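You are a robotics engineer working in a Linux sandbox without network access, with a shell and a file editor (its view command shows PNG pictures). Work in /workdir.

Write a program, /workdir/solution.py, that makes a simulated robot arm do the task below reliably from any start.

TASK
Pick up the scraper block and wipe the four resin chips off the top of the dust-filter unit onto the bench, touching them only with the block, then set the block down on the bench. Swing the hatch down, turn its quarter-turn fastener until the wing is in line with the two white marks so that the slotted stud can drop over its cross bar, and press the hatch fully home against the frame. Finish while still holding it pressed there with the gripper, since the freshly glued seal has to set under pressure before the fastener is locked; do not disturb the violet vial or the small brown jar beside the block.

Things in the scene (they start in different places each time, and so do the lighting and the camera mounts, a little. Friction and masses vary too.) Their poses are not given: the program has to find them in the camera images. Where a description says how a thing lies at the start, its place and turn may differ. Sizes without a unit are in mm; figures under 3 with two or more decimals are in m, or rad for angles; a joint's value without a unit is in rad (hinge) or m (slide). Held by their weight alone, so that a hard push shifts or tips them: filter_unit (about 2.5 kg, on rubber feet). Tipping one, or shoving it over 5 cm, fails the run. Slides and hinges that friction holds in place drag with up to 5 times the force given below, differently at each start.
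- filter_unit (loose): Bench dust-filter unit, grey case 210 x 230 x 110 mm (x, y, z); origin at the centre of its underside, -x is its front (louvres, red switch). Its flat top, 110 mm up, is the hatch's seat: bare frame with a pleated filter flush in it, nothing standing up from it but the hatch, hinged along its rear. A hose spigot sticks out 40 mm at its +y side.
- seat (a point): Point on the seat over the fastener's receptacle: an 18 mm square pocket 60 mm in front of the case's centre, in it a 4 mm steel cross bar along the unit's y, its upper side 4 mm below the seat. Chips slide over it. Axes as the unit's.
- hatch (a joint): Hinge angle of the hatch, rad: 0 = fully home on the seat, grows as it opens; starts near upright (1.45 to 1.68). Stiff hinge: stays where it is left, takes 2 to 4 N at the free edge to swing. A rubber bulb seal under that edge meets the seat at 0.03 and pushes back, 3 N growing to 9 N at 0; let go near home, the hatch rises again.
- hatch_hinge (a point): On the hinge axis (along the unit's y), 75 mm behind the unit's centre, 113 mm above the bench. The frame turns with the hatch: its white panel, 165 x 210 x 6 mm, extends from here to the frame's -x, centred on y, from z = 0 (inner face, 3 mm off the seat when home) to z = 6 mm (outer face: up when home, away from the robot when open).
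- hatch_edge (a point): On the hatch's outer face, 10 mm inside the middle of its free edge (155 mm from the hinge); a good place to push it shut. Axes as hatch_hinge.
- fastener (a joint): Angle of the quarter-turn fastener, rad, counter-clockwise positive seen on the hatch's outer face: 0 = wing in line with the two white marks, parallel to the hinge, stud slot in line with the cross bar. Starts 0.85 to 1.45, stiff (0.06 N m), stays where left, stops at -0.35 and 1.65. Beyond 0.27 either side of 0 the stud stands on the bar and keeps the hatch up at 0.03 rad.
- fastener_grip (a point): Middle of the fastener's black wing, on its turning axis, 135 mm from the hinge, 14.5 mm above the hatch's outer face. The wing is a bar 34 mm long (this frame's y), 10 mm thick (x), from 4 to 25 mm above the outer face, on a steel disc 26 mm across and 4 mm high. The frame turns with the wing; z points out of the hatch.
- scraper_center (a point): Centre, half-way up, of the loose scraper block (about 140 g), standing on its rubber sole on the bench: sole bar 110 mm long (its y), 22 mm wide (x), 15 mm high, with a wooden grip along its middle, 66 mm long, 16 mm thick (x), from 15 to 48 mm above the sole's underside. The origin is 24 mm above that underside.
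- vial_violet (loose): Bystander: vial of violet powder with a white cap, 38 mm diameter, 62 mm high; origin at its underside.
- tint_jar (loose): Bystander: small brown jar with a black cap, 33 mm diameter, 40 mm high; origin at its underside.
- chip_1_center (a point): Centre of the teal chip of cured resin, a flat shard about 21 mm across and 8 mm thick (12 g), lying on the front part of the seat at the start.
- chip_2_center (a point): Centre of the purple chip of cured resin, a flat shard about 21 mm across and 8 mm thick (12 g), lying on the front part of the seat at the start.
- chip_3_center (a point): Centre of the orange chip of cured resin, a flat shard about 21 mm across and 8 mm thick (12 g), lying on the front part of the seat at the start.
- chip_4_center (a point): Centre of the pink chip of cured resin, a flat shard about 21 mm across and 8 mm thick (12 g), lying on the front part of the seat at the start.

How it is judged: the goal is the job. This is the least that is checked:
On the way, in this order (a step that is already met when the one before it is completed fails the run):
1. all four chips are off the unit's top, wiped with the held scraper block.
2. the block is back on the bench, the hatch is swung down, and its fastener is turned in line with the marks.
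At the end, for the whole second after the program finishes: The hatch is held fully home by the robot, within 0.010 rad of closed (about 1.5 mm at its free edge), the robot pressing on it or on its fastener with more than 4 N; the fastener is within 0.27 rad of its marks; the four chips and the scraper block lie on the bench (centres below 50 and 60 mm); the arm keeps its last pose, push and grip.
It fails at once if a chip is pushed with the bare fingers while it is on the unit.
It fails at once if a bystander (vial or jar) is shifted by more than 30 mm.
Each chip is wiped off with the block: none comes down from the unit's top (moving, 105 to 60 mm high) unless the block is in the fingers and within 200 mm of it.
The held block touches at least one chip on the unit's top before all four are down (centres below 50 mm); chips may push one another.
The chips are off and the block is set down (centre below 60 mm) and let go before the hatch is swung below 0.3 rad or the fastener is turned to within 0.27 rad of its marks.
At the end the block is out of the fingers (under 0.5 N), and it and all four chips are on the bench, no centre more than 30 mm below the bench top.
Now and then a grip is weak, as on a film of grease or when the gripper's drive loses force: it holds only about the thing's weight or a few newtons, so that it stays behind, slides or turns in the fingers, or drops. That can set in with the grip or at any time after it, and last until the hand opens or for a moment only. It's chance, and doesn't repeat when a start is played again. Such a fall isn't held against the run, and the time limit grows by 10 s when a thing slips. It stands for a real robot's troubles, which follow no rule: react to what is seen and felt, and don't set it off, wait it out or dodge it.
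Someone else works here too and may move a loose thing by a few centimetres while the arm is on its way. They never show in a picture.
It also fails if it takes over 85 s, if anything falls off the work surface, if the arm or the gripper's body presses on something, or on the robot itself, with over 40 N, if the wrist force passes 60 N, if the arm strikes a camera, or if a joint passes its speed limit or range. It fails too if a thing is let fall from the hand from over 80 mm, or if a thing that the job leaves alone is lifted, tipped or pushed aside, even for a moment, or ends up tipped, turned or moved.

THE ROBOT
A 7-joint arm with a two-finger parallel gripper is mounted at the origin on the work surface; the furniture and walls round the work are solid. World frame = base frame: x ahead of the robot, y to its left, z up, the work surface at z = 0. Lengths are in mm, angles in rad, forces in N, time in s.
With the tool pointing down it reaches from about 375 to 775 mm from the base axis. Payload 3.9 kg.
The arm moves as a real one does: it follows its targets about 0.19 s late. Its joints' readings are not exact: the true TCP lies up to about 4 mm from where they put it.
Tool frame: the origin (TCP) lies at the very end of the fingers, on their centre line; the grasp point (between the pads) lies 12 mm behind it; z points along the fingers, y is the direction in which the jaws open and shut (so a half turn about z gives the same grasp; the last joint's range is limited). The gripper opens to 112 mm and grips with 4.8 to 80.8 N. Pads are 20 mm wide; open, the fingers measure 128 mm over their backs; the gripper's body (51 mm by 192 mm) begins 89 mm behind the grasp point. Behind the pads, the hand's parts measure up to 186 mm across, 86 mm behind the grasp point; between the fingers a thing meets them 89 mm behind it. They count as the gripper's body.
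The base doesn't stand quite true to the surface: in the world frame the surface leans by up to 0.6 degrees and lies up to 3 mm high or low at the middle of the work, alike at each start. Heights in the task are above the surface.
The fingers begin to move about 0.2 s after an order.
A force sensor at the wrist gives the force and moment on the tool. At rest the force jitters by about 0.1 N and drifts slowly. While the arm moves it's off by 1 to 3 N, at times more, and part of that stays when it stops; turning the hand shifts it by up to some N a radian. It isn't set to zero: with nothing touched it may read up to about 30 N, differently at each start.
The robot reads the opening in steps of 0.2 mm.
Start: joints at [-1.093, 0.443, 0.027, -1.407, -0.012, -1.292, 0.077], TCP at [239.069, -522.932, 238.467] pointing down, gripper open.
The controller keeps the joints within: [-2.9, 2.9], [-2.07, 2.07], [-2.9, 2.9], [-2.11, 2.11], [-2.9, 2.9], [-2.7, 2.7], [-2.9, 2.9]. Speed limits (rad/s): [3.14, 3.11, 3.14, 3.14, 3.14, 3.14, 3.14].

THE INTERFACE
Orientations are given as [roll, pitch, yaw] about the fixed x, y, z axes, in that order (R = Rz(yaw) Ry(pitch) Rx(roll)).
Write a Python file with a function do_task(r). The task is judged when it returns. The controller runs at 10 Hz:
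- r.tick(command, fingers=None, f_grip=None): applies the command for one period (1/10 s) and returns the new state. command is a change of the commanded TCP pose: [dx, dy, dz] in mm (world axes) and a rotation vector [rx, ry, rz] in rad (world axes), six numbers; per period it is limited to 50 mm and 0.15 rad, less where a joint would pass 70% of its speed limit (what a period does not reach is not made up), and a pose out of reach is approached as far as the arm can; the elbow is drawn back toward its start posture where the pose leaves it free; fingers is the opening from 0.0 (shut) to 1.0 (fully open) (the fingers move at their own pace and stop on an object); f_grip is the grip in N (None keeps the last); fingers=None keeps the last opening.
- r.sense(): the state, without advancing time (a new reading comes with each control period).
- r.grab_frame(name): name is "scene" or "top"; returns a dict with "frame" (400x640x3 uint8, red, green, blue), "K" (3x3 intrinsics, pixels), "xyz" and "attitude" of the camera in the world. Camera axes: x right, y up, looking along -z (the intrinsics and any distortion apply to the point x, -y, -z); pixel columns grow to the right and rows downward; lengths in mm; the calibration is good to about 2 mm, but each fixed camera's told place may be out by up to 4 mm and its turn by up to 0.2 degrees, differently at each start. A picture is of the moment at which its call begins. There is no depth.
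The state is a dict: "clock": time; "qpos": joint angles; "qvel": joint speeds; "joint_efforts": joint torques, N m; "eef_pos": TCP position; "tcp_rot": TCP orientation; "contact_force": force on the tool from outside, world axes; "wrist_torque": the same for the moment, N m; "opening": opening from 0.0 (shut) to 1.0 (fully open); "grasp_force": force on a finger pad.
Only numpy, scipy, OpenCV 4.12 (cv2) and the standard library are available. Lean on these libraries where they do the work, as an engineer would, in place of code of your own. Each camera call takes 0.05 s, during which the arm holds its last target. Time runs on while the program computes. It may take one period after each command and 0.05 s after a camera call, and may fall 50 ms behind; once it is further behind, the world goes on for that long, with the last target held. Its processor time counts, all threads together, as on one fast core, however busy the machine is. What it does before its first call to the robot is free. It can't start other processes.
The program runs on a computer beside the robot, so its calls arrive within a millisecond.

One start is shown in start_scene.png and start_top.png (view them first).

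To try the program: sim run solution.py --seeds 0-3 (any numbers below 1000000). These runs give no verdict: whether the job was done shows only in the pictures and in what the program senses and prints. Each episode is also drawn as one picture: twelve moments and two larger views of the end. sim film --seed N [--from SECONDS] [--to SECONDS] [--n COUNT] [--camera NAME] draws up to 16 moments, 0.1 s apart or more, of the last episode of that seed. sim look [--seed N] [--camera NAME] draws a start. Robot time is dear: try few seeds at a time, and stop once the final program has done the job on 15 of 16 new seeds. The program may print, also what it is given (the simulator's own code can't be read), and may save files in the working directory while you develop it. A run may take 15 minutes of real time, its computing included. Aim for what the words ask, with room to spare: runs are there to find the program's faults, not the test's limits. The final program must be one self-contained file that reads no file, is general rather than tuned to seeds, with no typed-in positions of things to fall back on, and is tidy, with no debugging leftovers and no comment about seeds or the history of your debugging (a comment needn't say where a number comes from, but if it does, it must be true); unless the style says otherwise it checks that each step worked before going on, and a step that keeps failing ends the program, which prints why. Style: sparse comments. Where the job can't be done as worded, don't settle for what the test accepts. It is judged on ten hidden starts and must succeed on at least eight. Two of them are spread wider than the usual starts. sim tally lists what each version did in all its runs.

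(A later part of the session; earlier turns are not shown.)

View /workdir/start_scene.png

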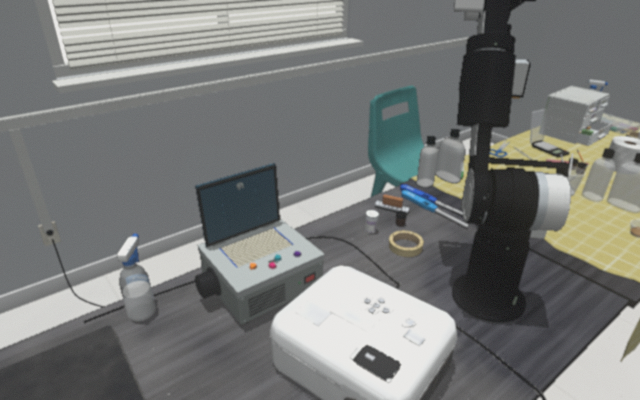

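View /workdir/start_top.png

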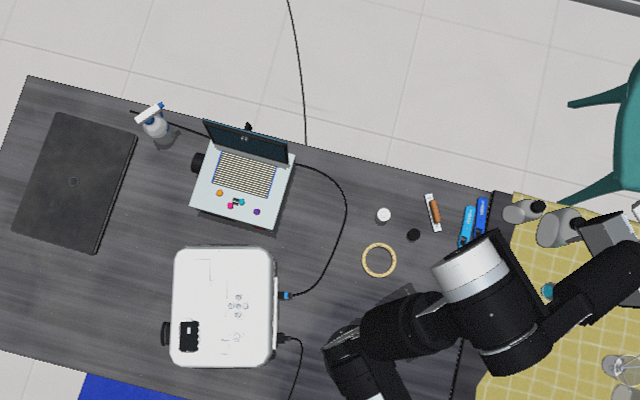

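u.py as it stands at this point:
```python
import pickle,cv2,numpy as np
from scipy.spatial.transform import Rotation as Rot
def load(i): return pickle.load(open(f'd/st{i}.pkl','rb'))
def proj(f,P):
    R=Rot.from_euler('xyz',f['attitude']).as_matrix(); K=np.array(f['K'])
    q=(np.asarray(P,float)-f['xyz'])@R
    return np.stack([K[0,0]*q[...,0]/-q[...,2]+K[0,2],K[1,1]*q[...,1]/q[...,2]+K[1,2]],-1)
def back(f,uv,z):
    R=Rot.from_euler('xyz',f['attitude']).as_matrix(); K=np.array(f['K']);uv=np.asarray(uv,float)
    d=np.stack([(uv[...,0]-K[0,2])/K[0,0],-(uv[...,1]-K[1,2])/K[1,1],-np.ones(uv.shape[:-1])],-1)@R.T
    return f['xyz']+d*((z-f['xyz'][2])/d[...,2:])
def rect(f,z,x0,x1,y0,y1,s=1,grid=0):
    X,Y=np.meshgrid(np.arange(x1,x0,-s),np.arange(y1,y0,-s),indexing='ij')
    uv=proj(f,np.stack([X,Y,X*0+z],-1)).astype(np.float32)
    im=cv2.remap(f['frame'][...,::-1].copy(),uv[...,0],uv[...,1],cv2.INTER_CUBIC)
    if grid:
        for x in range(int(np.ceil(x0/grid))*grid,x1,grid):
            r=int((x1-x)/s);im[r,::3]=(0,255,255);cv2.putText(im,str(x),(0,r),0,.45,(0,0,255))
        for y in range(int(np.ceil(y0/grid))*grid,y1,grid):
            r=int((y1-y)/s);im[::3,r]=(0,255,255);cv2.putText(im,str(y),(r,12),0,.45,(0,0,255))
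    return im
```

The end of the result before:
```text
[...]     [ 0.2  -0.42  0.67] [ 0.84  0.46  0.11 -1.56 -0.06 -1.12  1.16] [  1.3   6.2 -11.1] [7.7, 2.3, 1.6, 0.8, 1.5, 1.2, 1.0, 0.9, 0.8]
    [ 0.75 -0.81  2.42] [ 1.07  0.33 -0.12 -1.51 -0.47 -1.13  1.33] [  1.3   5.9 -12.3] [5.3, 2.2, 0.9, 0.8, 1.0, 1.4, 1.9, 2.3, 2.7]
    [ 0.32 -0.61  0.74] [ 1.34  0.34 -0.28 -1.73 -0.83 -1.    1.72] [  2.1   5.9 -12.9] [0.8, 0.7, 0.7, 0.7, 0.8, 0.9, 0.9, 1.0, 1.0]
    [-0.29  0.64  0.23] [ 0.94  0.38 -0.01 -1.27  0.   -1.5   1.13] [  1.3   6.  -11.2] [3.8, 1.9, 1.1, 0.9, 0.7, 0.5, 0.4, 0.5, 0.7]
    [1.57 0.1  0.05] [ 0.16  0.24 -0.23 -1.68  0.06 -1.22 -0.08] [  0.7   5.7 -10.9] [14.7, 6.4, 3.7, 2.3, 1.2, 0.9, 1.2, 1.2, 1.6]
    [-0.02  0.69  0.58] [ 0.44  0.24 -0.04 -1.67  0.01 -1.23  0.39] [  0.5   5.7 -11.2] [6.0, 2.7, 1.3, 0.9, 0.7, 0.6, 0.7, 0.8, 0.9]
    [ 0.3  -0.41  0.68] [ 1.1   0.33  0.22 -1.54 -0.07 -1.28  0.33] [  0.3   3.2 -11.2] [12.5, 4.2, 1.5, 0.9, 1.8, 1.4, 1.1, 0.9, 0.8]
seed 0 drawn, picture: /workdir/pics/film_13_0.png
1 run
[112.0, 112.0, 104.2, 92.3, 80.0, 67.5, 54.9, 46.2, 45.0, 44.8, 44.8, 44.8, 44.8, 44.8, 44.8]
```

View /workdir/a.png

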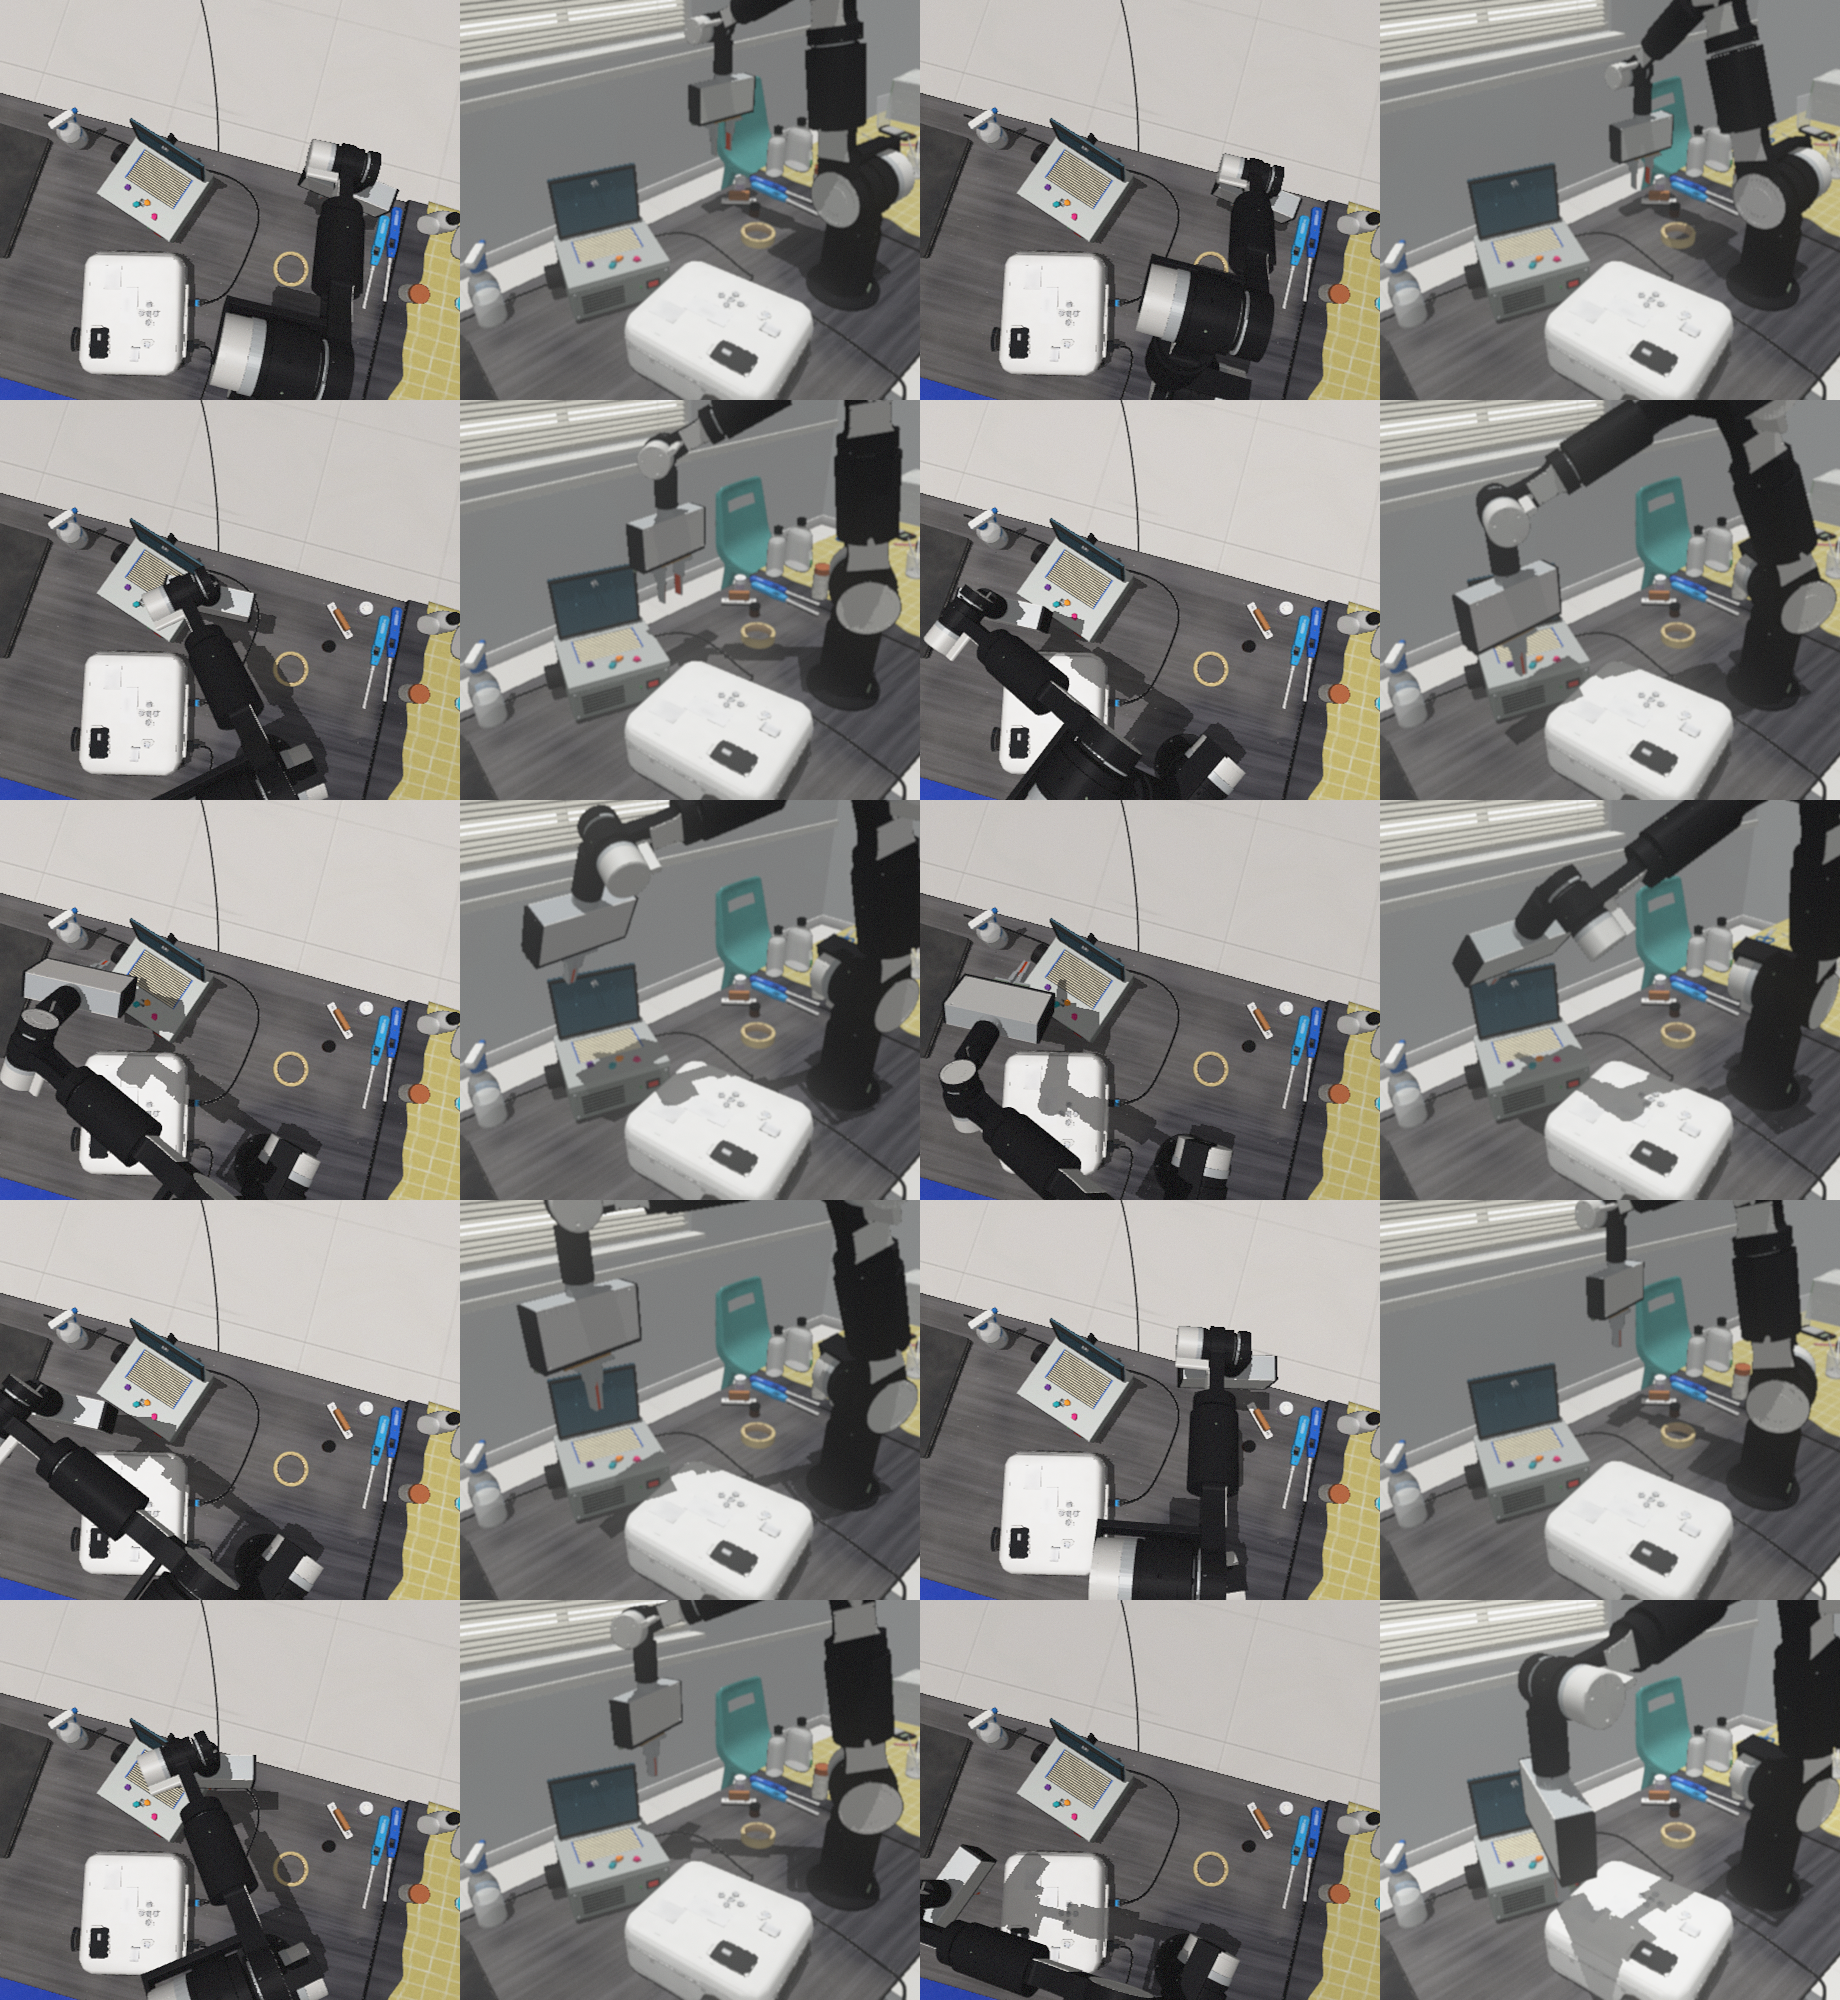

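```bash
cd /workdir; cat > vis.py <<'E'
"""Wipe the chips off the dust-filter unit, shut its hatch, turn the fastener and hold the hatch home.

Lengths are in mm, angles in rad, forces in N.
"""
from dataclasses import dataclass
from itertools import product

import cv2
import numpy as np
from scipy import ndimage, optimize
from scipy.spatial.transform import Rotation

UNIT_X, UNIT_Y, SEAT_Z = 105.0, 115.0, 110.0
HINGE_X, HINGE_Z = 75.0, 113.0
PANEL_LENGTH, PANEL_Y, PANEL_THICK = 165.0, 105.0, 6.0
WING_RADIUS, WING_THICK = 135.0, 10.0
SEAL_ANGLE = 0.03
MAX_OPENING = 112.0
PERIOD = 0.1
UP = np.array([0.0, 0.0, 1.0])
CHIP_HUES = {"teal": 91, "purple": 136, "orange": 15, "pink": 168}


class StepFailed(Exception):
    pass


def wrap(angle, period=np.pi):
    return (angle + period / 2) % period - period / 2


def grid(xs, ys, z=0.0):
    x, y = np.meshgrid(xs, ys, indexing="ij")
    return np.stack([x, y, np.full(x.shape, z)], -1)


@dataclass
class Pose:
    """An upright frame."""
    pos: np.ndarray
    yaw: float

    @property
    def axes(self):
        return Rotation.from_euler("z", self.yaw).as_matrix().T

    def world(self, points):
        return np.asarray(points, float) @ self.axes + self.pos

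    def local(self, points):
        return (np.asarray(points, float) - self.pos) @ self.axes.T


class View:
    """A calibrated picture."""

    def __init__(self, shot):
        self.rgb = shot["frame"].astype(np.float32)
        self.grey = self.rgb.mean(2)
        self.hue, self.sat, self.val = cv2.split(cv2.cvtColor(shot["frame"], cv2.COLOR_RGB2HSV).astype(np.float32))
        self.eye = np.asarray(shot["xyz"], float)
        turn = Rotation.from_euler("xyz", shot["attitude"]).as_matrix()
        self.matrix = np.asarray(shot["K"]) @ np.diag([1.0, -1.0, -1.0]) @ turn.T

    def project(self, points):
        q = (np.asarray(points) - self.eye) @ self.matrix.T
        return q[..., :2] / q[..., 2:]

    def on_plane(self, pixels, z):
        rays = np.insert(np.asarray(pixels, float), 2, 1.0, axis=-1) @ np.linalg.inv(self.matrix).T
        return self.eye + rays * (z - self.eye[2]) / rays[..., 2:]

    def sample(self, image, points):
        return cv2.remap(np.asarray(image, np.float32), self.project(points).astype(np.float32), None,
                         cv2.INTER_LINEAR, borderMode=cv2.BORDER_REPLICATE)

    def coloured(self, hue, spread, sat, val):
        return (abs(wrap(self.hue - hue, 180)) <= spread) & (self.sat >= sat) & (self.val >= val)


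def blobs(mask, min_area):
    count, labels, stats, _ = cv2.connectedComponentsWithStats(mask.astype(np.uint8))
    for i in range(1, count):
        x, y, w, h, area = stats[i]
        if area >= min_area:
            yield np.argwhere(labels[y:y + h, x:x + w] == i)[:, ::-1] + [x, y]


def search_unit(top, centre, span, yaws):
    """Coarse pose at which the front and both sides of the seat are brighter than their surroundings."""
    cell = 4.0
    margin = 34
    n = int(span / cell)
    ticks = np.arange(-n - margin, n + margin + 1) * cell
    shade = cv2.GaussianBlur(np.log(top.grey + 10), (0, 0), 0.8)

    def shifted(image, x, y):
        i, j = margin + round(x / cell), margin + round(y / cell)
        return image[i:i + 2 * n + 1, j:j + 2 * n + 1]

    best, found = 0.1, None
    for yaw in yaws:
        frame = Pose(centre, yaw)
        flat = top.sample(shade, frame.world(grid(ticks, ticks, SEAT_Z)))
        gx, gy = np.clip(np.gradient(flat), -0.2, 0.2)
        gx, gy = cv2.blur(gx, (17, 1)), cv2.blur(gy, (1, 17))
        edges = [shifted(gx, -UNIT_X, y) for y in (-76, 0, 76)]
        edges += [-side * shifted(gy, x, side * UNIT_Y) for side in (-1, 1) for x in (-68, 0)]
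        score = np.mean(edges, 0) + np.min(edges, 0)
        i, j = np.unravel_index(score.argmax(), score.shape)
        if score[i, j] > best:
            best, found = score[i, j], Pose(frame.world([(i - n) * cell, (j - n) * cell, 0]), yaw)
    return found


def refine_unit(view, unit):
    front = grid([-UNIT_X], np.linspace(-105, 105, 30), SEAT_Z).reshape(-1, 3)
    sides = grid(np.linspace(-95, 55, 22), [-UNIT_Y, UNIT_Y], SEAT_Z).reshape(-1, 3)
    rim = np.vstack([front, sides])
    normals = np.vstack([np.sign(front) * [1, 0, 0], np.sign(sides) * [0, 1, 0]])
    for reach in (8.0, 4.0):
        offsets = np.arange(-reach, reach + 0.1, 0.25)
        probes = unit.world(rim[:, None] + offsets[:, None] * normals[:, None])
        slope = ndimage.gaussian_filter1d(view.sample(view.grey, probes), 5, axis=1, order=1, mode="nearest")
        seen = probes[np.arange(len(rim)), slope.argmin(1)]

        def misfit(p):
            return ((Pose(np.r_[p[:2], 0], p[2]).local(seen) - rim) * normals).sum(1)

        p = optimize.least_squares(misfit, [*unit.pos[:2], unit.yaw], loss="cauchy", x_scale=[1, 1, 0.01]).x
        unit = Pose(np.r_[p[:2], 0], p[2])
    return unit


def find_unit(top, near=None):
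    if near is None:
        unit = search_unit(top, np.array([400.0, 0, 0]), 650, np.arange(-1.2, 1.21, 0.05))
    else:
        unit = search_unit(top, near.pos, 70, near.yaw + np.arange(-0.36, 0.37, 0.03))
    return unit and refine_unit(top, unit)


def chips_on_seat(view, unit):
    """Chip centres by colour, in the unit's frame."""
    cell = 2.0
    points = grid(np.arange(-UNIT_X - 4, HINGE_X - 10, cell), np.arange(-UNIT_Y - 4, UNIT_Y + 5, cell), SEAT_Z + 6)
    chips = {}
    for name, hue in CHIP_HUES.items():
        mask = view.sample(view.coloured(hue, 8, 140, 45), unit.world(points)) > 0.5
        mask = ndimage.binary_opening(mask, np.ones((4, 4)))
        pixels = max(blobs(mask, 25), key=len, default=None)
        if pixels is not None:
            chips[name] = points[pixels[:, 1], pixels[:, 0]].mean(0)
    return chips
E
cat > t1.py <<'E'
from vis import *
from u import load
import time
ims=[]
for i in range(12):
    d=load(i); top=View(d['top'][0]); sc=View(d['scene'][0]); t=time.process_time(); u=find_unit(top); t=time.process_time()-t
    u2=refine_unit(sc,refine_unit(sc,u))
    print(i,u.pos.round(1),round(u.yaw,3),round(t,2),(u2.pos-u.pos).round(1),round(u2.yaw-u.yaw,3),[v[:2].round().tolist() for v in chips_on_seat(top,u).values()],len(chips_on_seat(sc,u)))
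    g=np.arange(160,-160,-.7); im=top.sample(top.rgb,u.world(grid(g,g,110))).astype(np.uint8)[...,::-1].copy()
    cv2.rectangle(im,(int(45/.7),int(55/.7)),(int(275/.7),int(265/.7)),(0,0,255));ims.append(im)
    for v in (top,sc):
      for b in blobs(v.coloured(11,7,90,50),25):
        p=v.on_plane(b.mean(0),35)
        if p[0]>200 and -350<p[1]<600: print('     ',p.round(),len(b),[np.percentile(c[b[:,1],b[:,0]],[10,50,90]).round().tolist() for c in (v.hue,v.sat,v.val)])
cv2.imwrite('a.png',np.vstack([np.hstack(ims[i:i+4]) for i in range(0,12,4)]))
E
python3 t1.py
```

View /workdir/a.png

```text
0 [453.7 409.1   0. ] -0.212 0.74 [ 3.2 -3.1  0. ] -0.001 [[-82.0, -56.0], [-81.0, 22.0], [-53.0, -27.0], [-59.0, 52.0]] 1
      [ 433. -149.   35.] 145 [[11.0, 12.0, 13.0], [117.0, 157.0, 162.0], [99.0, 150.0, 160.0]]
      [407. 411.  35.] 31 [[12.0, 15.0, 16.0], [130.0, 219.0, 231.0], [183.0, 217.0, 230.0]]
      [ 430. -142.   35.] 136 [[11.0, 12.0, 13.0], [110.0, 133.0, 141.0], [93.0, 107.0, 165.0]]
      [468. 328.  35.] 41 [[12.0, 13.0, 14.0], [105.0, 159.0, 187.0], [173.0, 212.0, 234.0]]
1 [482.3 297.1   0. ] -0.576 0.76 [-8.7 -2.   0. ] -0.01 [[-72.0, 10.0], [-47.0, 53.0], [-53.0, -12.0], [-73.0, -49.0]] 0
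      [443. 329.  35.] 32 [[12.0, 15.0, 17.0], [120.0, 201.0, 221.0], [162.0, 218.0, 237.0]]
      [ 398. -210.   35.] 164 [[12.0, 13.0, 14.0], [118.0, 147.0, 154.0], [84.0, 151.0, 173.0]]
      [ 386. -204.   35.] 153 [[11.0, 12.0, 13.0], [95.0, 101.0, 115.0], [107.0, 112.0, 167.0]]
      [495. 244.  35.] 31 [[12.0, 13.0, 13.0], [105.0, 142.0, 167.0], [164.0, 198.0, 224.0]]
2 [461.7 290.5   0. ] -0.387 0.74 [3.8 2.  0. ] -0.002 [[-80.0, 18.0], [-56.0, 56.0], [-48.0, -24.0]] 1
      [481. -25.  35.] 132 [[13.0, 13.0, 14.0], [124.0, 145.0, 153.0], [85.0, 141.0, 161.0]]
      [442. 379.  35.] 30 [[14.0, 16.0, 18.0], [122.0, 182.0, 206.0], [153.0, 230.0, 245.0]]
      [482. -22.  35.] 175 [[12.0, 13.0, 15.0], [103.0, 122.0, 129.0], [78.0, 85.0, 147.0]]
      [507. 300.  35.] 33 [[12.0, 13.0, 14.0], [103.0, 153.0, 187.0], [150.0, 216.0, 230.0]]
3 [460.9 397.4   0. ] -0.307 0.73 [-7.3  3.8  0. ] -0.003 [[-57.0, -17.0], [-44.0, 55.0], [-76.0, -52.0]] 3
      [452. -66.  35.] 144 [[13.0, 14.0, 14.0], [128.0, 152.0, 159.0], [100.0, 160.0, 187.0]]
      [442. -53.  35.] 206 [[12.0, 13.0, 14.0], [110.0, 132.0, 136.0], [136.0, 152.0, 184.0]]
      [ 315. -118.   35.] 41 [[7.0, 10.0, 11.0], [96.0, 111.0, 124.0], [54.0, 59.0, 67.0]]
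      [500. 417.  35.] 50 [[12.0, 14.0, 15.0], [123.0, 170.0, 184.0], [217.0, 228.0, 235.0]]
4 [441.2 394.2   0. ] -0.111 0.66 [ 4.9 -0.   0. ] 0.002 [[-81.0, -46.0], [-59.0, 56.0], [-52.0, -23.0], [-75.0, 16.0]] 2
      [ 410. -219.   35.] 139 [[12.0, 13.0, 14.0], [132.0, 156.0, 164.0], [93.0, 156.0, 173.0]]
      [ 417. -218.   35.] 160 [[12.0, 13.0, 14.0], [109.0, 130.0, 140.0], [71.0, 78.0, 155.0]]
      [460. 311.  35.] 37 [[11.0, 14.0, 16.0], [113.0, 166.0, 184.0], [176.0, 208.0, 227.0]]
5 [461.4 353.8   0. ] -0.453 0.64 [ 4.2 -1.   0. ] 0.002 [[-86.0, -62.0], [-51.0, 58.0], [-60.0, -16.0], [-86.0, 18.0]] 1
      [ 424. -188.   35.] 142 [[12.0, 13.0, 14.0], [119.0, 150.0, 158.0], [92.0, 166.0, 188.0]]
      [ 431. -192.   35.] 107 [[11.0, 12.0, 13.0], [93.0, 107.0, 126.0], [87.0, 125.0, 176.0]]
      [472. 298.  35.] 39 [[12.0, 14.0, 16.0], [105.0, 149.0, 170.0], [175.0, 212.0, 226.0]]
6 [466.2 352.8   0. ] -0.278 0.65 [ 4.7 -1.   0. ] -0.006 [[-50.0, -17.0], [-72.0, -57.0], [-85.0, 12.0]] 1
      [487. -34.  35.] 125 [[12.0, 13.0, 14.0], [112.0, 132.0, 137.0], [101.0, 152.0, 162.0]]
      [488. -32.  35.] 164 [[12.0, 12.0, 13.0], [96.0, 104.0, 120.0], [108.0, 118.0, 169.0]]
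      [451. 246.  35.] 29 [[11.0, 12.0, 14.0], [110.0, 148.0, 170.0], [167.0, 211.0, 229.0]]
7 [472.  330.6   0. ] -0.45 0.69 [-5.7  0.8  0. ] -0.008 [[-45.0, -18.0], [-54.0, 47.0], [-82.0, -61.0], [-75.0, 11.0]] 1
      [491. -32.  35.] 130 [[12.0, 13.0, 14.0], [134.0, 152.0, 159.0], [88.0, 136.0, 152.0]]
      [482. -34.  35.] 88 [[12.0, 12.0, 13.0], [91.0, 107.0, 125.0], [74.0, 104.0, 147.0]]
      [434. 240.  35.] 29 [[12.0, 13.0, 14.0], [102.0, 144.0, 173.0], [146.0, 206.0, 228.0]]
8 [467.3 272.    0. ] -0.325 0.64 [-8.3  0.5  0. ] -0.003 [[-78.0, -54.0], [-56.0, -15.0]] 2
      [ 436. -157.   35.] 137 [[13.0, 14.0, 15.0], [132.0, 155.0, 164.0], [87.0, 142.0, 155.0]]
      [ 424. -150.   35.] 144 [[12.0, 13.0, 14.0], [110.0, 130.0, 139.0], [77.0, 82.0, 146.0]]
      [472. 197.  35.] 33 [[12.0, 13.0, 14.0], [112.0, 161.0, 186.0], [154.0, 203.0, 230.0]]
9 [468.7 368.1   0. ] -0.322 0.71 [ 6.8 -1.6  0. ] -0.0 [[-84.0, 12.0], [-57.0, 54.0], [-59.0, -19.0]] 1
      [483. -25.  35.] 134 [[12.0, 13.0, 14.0], [108.0, 160.0, 167.0], [103.0, 160.0, 180.0]]
      [489. -26.  35.] 158 [[11.0, 12.0, 13.0], [102.0, 110.0, 127.0], [105.0, 114.0, 166.0]]
      [512. 380.  35.] 39 [[11.0, 13.0, 15.0], [106.0, 153.0, 175.0], [171.0, 209.0, 226.0]]
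10 [474.6 378.1   0. ] -0.254 0.68 [ 0.8 -2.5  0. ] -0.005 [[-78.0, 22.0], [-59.0, 57.0], [-54.0, -11.0]] 2
      [495. -12.  35.] 136 [[11.0, 12.0, 13.0], [108.0, 139.0, 145.0], [108.0, 167.0, 184.0]]
      [444. 468.  35.] 34 [[12.0, 14.0, 16.0], [129.0, 184.0, 199.0], [172.0, 220.0, 239.0]]
      [491. -11.  35.] 168 [[11.0, 12.0, 12.0], [100.0, 106.0, 117.0], [127.0, 133.0, 168.0]]
      [509. 389.  35.] 41 [[11.0, 12.0, 13.0], [104.0, 149.0, 169.0], [170.0, 212.0, 229.0]]
11 [478.2 282.4   0. ] -0.601 0.77 [ 2.5 -0.   0. ] -0.001 [[-47.0, 59.0], [-81.0, 18.0], [-52.0, -21.0], [-71.0, -55.0]] 3
      [444. -79.  35.] 143 [[13.0, 14.0, 14.0], [134.0, 150.0, 157.0], [89.0, 140.0, 153.0]]
      [437. 306.  35.] 36 [[12.0, 15.0, 16.0], [128.0, 214.0, 228.0], [102.0, 198.0, 220.0]]
      [446. -75.  35.] 188 [[12.0, 13.0, 14.0], [108.0, 132.0, 136.0], [118.0, 128.0, 157.0]]
      [ 306. -159.   35.] 31 [[7.0, 10.0, 12.0], [105.0, 118.0, 130.0], [51.0, 56.0, 62.0]]
      [500. 222.  35.] 34 [[11.0, 12.0, 13.0], [107.0, 158.0, 189.0], [144.0, 198.0, 216.0]]
```

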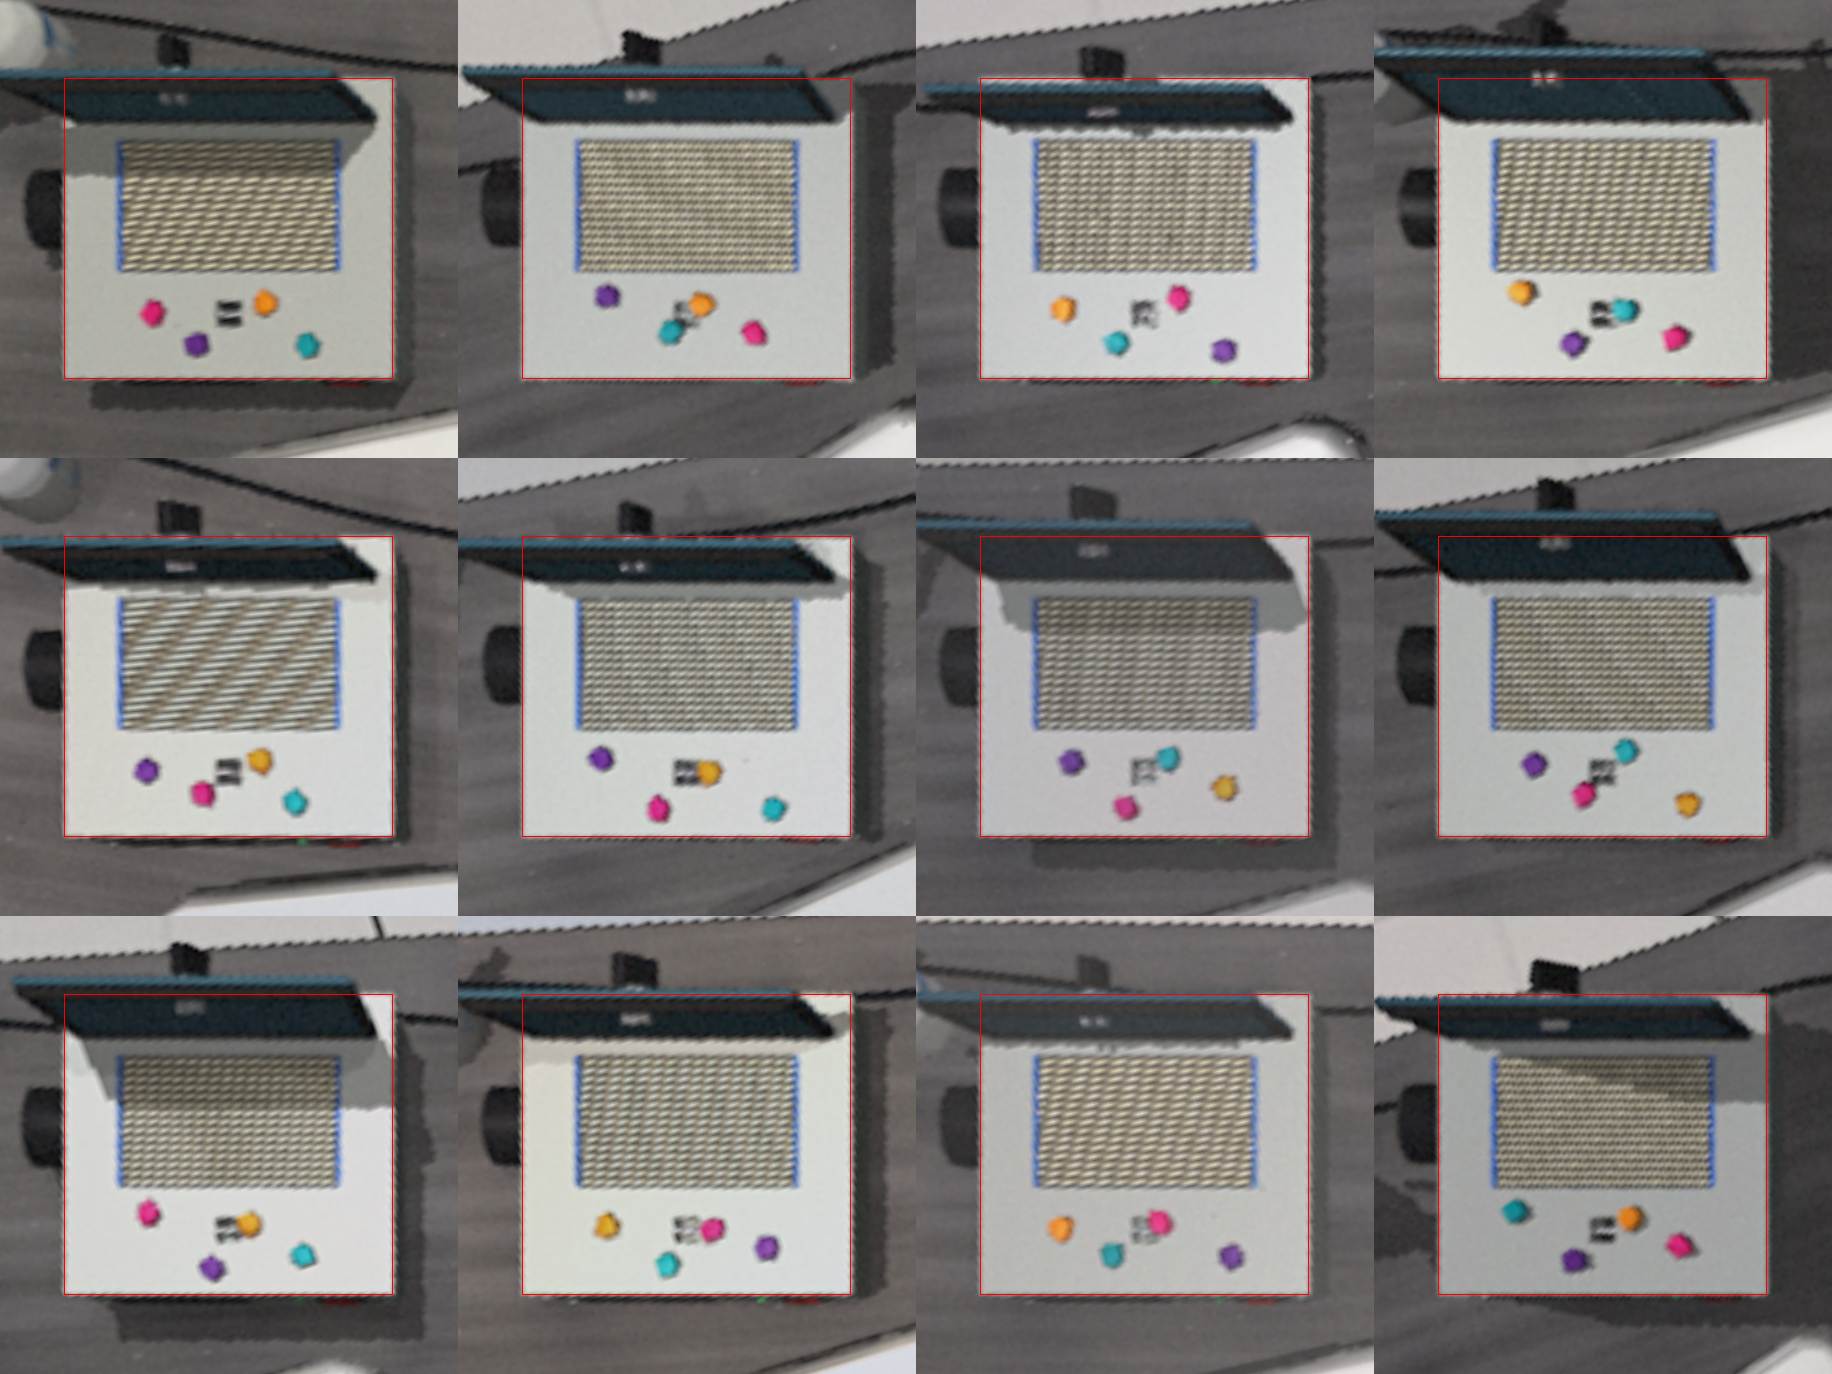

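```bash
cd /workdir; sed -i 's/"orange": 15/"orange": 17/; s/view.coloured(hue, 8, 140, 45)/view.coloured(hue, 9, 95, 40)/' vis.py
cat > ctl.py <<'E'


def wood_blobs(view, min_area):
    return list(blobs(view.coloured(12, 5, 85, 50), min_area))


def find_block(top, unit):
    best=None
    for pixels in wood_blobs(top, 60):
        p = top.on_plane(pixels, 33)
        c=p.mean(0)
        w, v = np.linalg.eigh(np.cov(p[:, :2].T))
        width, length = np.sqrt(12 * w)
        if 55 < length < 95 and width < 42 and c[0]>150:
            return Pose(c*[1,1,0], wrap(np.arctan2(v[1, 1], v[0, 1])))


class Arm:
    """Tracks the commanded pose of a tool that points straight down."""

    def __init__(self, robot):
        self.robot = robot
        self.state = robot.sense()
        self.target = self.pos
        self.yaw = self.state["tcp_rot"][2]
        self.bias = np.array(self.state["contact_force"])

    @property
    def pos(self):
        return np.array(self.state["eef_pos"])

    @property
    def force(self):
        return self.state["contact_force"] - self.bias

    @property
    def opening(self):
        return self.state["opening"] * MAX_OPENING

    def step(self, shift=(0, 0, 0), turn=0.0, **hand):
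        self.state = self.robot.tick(np.r_[shift, 0, 0, turn], **hand)
        self.target = self.target + shift
        self.yaw += turn

    def wait(self, ticks):
        for _ in range(ticks):
            self.step()

    def tare(self):
        readings = []
        for _ in range(2):
            self.step()
            readings.append(self.state["contact_force"])
        self.bias = np.mean(readings, 0)

    def fingers(self, width, grip=None):
        self.step(fingers=width / MAX_OPENING, f_grip=grip)

    def move(self, goal, yaw=None, speed=250.0, stop=None, settle=3):
        """Straight move with eased ends; False if `stop` cut it short."""
        shift = goal - self.target
        turn = 0.0 if yaw is None else yaw - self.yaw
        ticks = int(np.ceil(max(np.linalg.norm(shift) / speed, abs(turn) / 1.2, PERIOD) / PERIOD))
        shares = np.convolve(np.ones(ticks), np.ones(4))
        for share in np.r_[shares / shares.sum(), np.zeros(settle)]:
            self.step(shift * share, turn * share)
            if stop and stop():
                return False
        return True

def hatch_point(th,rho,h):
    return np.array([HINGE_X-rho*np.cos(th)+h*np.sin(th),0,HINGE_Z+rho*np.sin(th)+h*np.cos(th)])

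def do_task(r):
    a=Arm(r)
    look=lambda:(View(r.grab_frame('top')),View(r.grab_frame('scene')))
    top,sc=look(); u=find_unit(top); u2=refine_unit(sc,refine_unit(sc,u)); off=(u2.pos-u.pos)/2; u.pos=u.pos+off
    b=find_block(top,u); b.pos=b.pos+off; print(u,b,off)
    a.fingers(46); a.move(b.world([0,0,200]),b.yaw,settle=0);a.move(b.world([0,0,85])); look(); r.mark('desc');a.move(b.world([0,0,24]),speed=120);look()
    r.mark('grip');a.fingers(0,50);a.wait(7);r.mark('lift');a.move(b.world([0,0,120]),speed=150,settle=0);look()
    a.move(u.world([-62,-180,165]),u.yaw,settle=0);a.move(u.world([-62,95,165]),u.yaw);look();a.move(u.world([-62,95,145]));a.tare();r.mark('touch')
    a.move(u.world([-62,95,120]),speed=10,stop=lambda:a.force[2]>3);z=a.pos[2];a.wait(4);r.mark('up')
    a.move(u.world([-62,95,z+3]));look();r.mark('wipe');a.move(u.world([-62,-114,z+3]),speed=70,stop=lambda:np.linalg.norm(a.force)>15)
    r.mark('touch2');a.move(u.world([-62,-90,z+5]));a.move(u.world([-62,-90,120]),speed=10,stop=lambda:a.force[2]>3);print('z',z,a.pos[2])
    a.move(u.world([-62,-90,165]));look();a.move(u.world([-62,-180,165]),settle=0);a.move(b.world([0,0,120]),b.yaw,settle=0);a.move(b.world([0,0,32]));a.tare();r.mark('place')
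    a.move(b.world([0,0,10]),speed=10,stop=lambda:a.force[2]>3);a.fingers(46);a.wait(5);a.move(b.world([0,0,150]),settle=0);look();a.fingers(70)
    a.move(u.world([0,-200,320]),u.yaw,settle=0);a.move(u.world([125,0,320]),settle=0);a.move(u.world([125,0,266]),speed=100);a.tare();r.mark('swing')
    for th in np.arange(1.76,0.03,-.03):
        rho=np.interp(th,[0,.6,1.6],[145,135,154])
        a.step(u.world(hatch_point(th,rho,6)+[10,0,0])-a.target)
        if np.linalg.norm(a.force)>35:break
    r.mark('press');a.move(a.target-12*UP,speed=5,stop=lambda:a.force[2]>30)
    r.mark('off');a.move(u.world([-60,0,180]));look();a.move(u.world([-110,30,200]),u.yaw+1.15-1.57);look()
E
cat > rec.py <<'E'


import pickle as _p
_task = do_task
class _Rec:
    def __init__(s, r): s.r=r; s.log=[]; s.fr=[]; s.m=''; s.c=None
    def mark(s,m): s.m=m
    def sense(s):
        st=s.r.sense()
        if s.c is None: s.c=np.r_[st['eef_pos'],st['tcp_rot'][2]]
        return st
    def tick(s,c,**k):
        import sys
        f=sys._getframe(1); n=[]
        while f and f.f_code.co_name!='do_task': n.append(f.f_code.co_name); f=f.f_back
        name='/'.join(x for x in n[::-1] if x not in('step','run'))
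        k=_inject(s,name,k)
        st=s.r.tick(c,**k); s.c=s.c+np.asarray(c)[[0,1,2,5]]; s.log.append((s.m or name,s.c,st)); return st
    def grab_frame(s,n):
        f=s.r.grab_frame(n); s.fr.append((n,s.r.sense()['clock'],f)); return f
def _inject(s,name,k): return k
def do_task(r):
    q=_Rec(r)
    try: _task(q)
    finally:
        i=int(abs(q.fr[0][2]['xyz'][0])*100); print('REC',i)
        _p.dump((q.log,q.fr),open('d/r%d.pkl'%i,'wb'))
E
cat > lg.py <<'E'
import pickle,sys,numpy as np
np.set_printoptions(suppress=True,linewidth=200)
log,fr=pickle.load(open(f'd/r{sys.argv[1]}.pkl','rb'));b=log[0][2]['contact_force'];st=int(sys.argv[3]) if len(sys.argv)>3 else 1
import re
for m,c,s in log[::st]:
    if re.search(sys.argv[2],m): print(m[-28:],round(s['clock'],1),s['eef_pos'].round(1),(c[:3]-s['eef_pos']).round(1),round(s['tcp_rot'][2],2),'F',(s['contact_force']-b).round(1),'Tz',round(s['wrist_torque'][2],2),round(s['opening']*112,1),round(s['grasp_force']))
E
cat vis.py ctl.py rec.py > dev.py; sim run dev.py --seeds 0-1
```

```text
seed 0: ran (42.26 s, 0.56 s of it while the program computed)
  peaks (forces smoothed over 0.04 s; joint_speed as a share of its limit): {'wrist_N': 35.04, 'joint_speed': 0.46}
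  printed:
    Pose(pos=array([477.99668036, 296.15248813,   0.        ]), yaw=np.float64(-0.5764869781290357)) Pose(pos=array([ 394.00629825, -211.96163431,    0.        ]), yaw=np.float64(0.49086333101450297)) [-4.36392487 -1.01957819  0.        ]
    z 137.25786866446714 136.21163077422793
    REC 23242
seed 1: ran (42.95 s, 0.55 s of it while the program computed)
  peaks (forces smoothed over 0.04 s; joint_speed as a share of its limit): {'wrist_N': 33.81, 'joint_speed': 0.31}
  printed:
    Pose(pos=array([455.30627003, 407.65097505,   0.        ]), yaw=np.float64(-0.21149983431870806)) Pose(pos=array([ 434.81434969, -150.80512619,    0.        ]), yaw=np.float64(-0.438311702284504)) [ 1.62179435 -1.60681825  0.        ]
    z 137.14535731313276 136.10207956745117
    REC 23467
seed 0 drawn, picture: /workdir/pics/film_15_0.png
seed 1 drawn, picture: /workdir/pics/film_15_1.png
2 run
```

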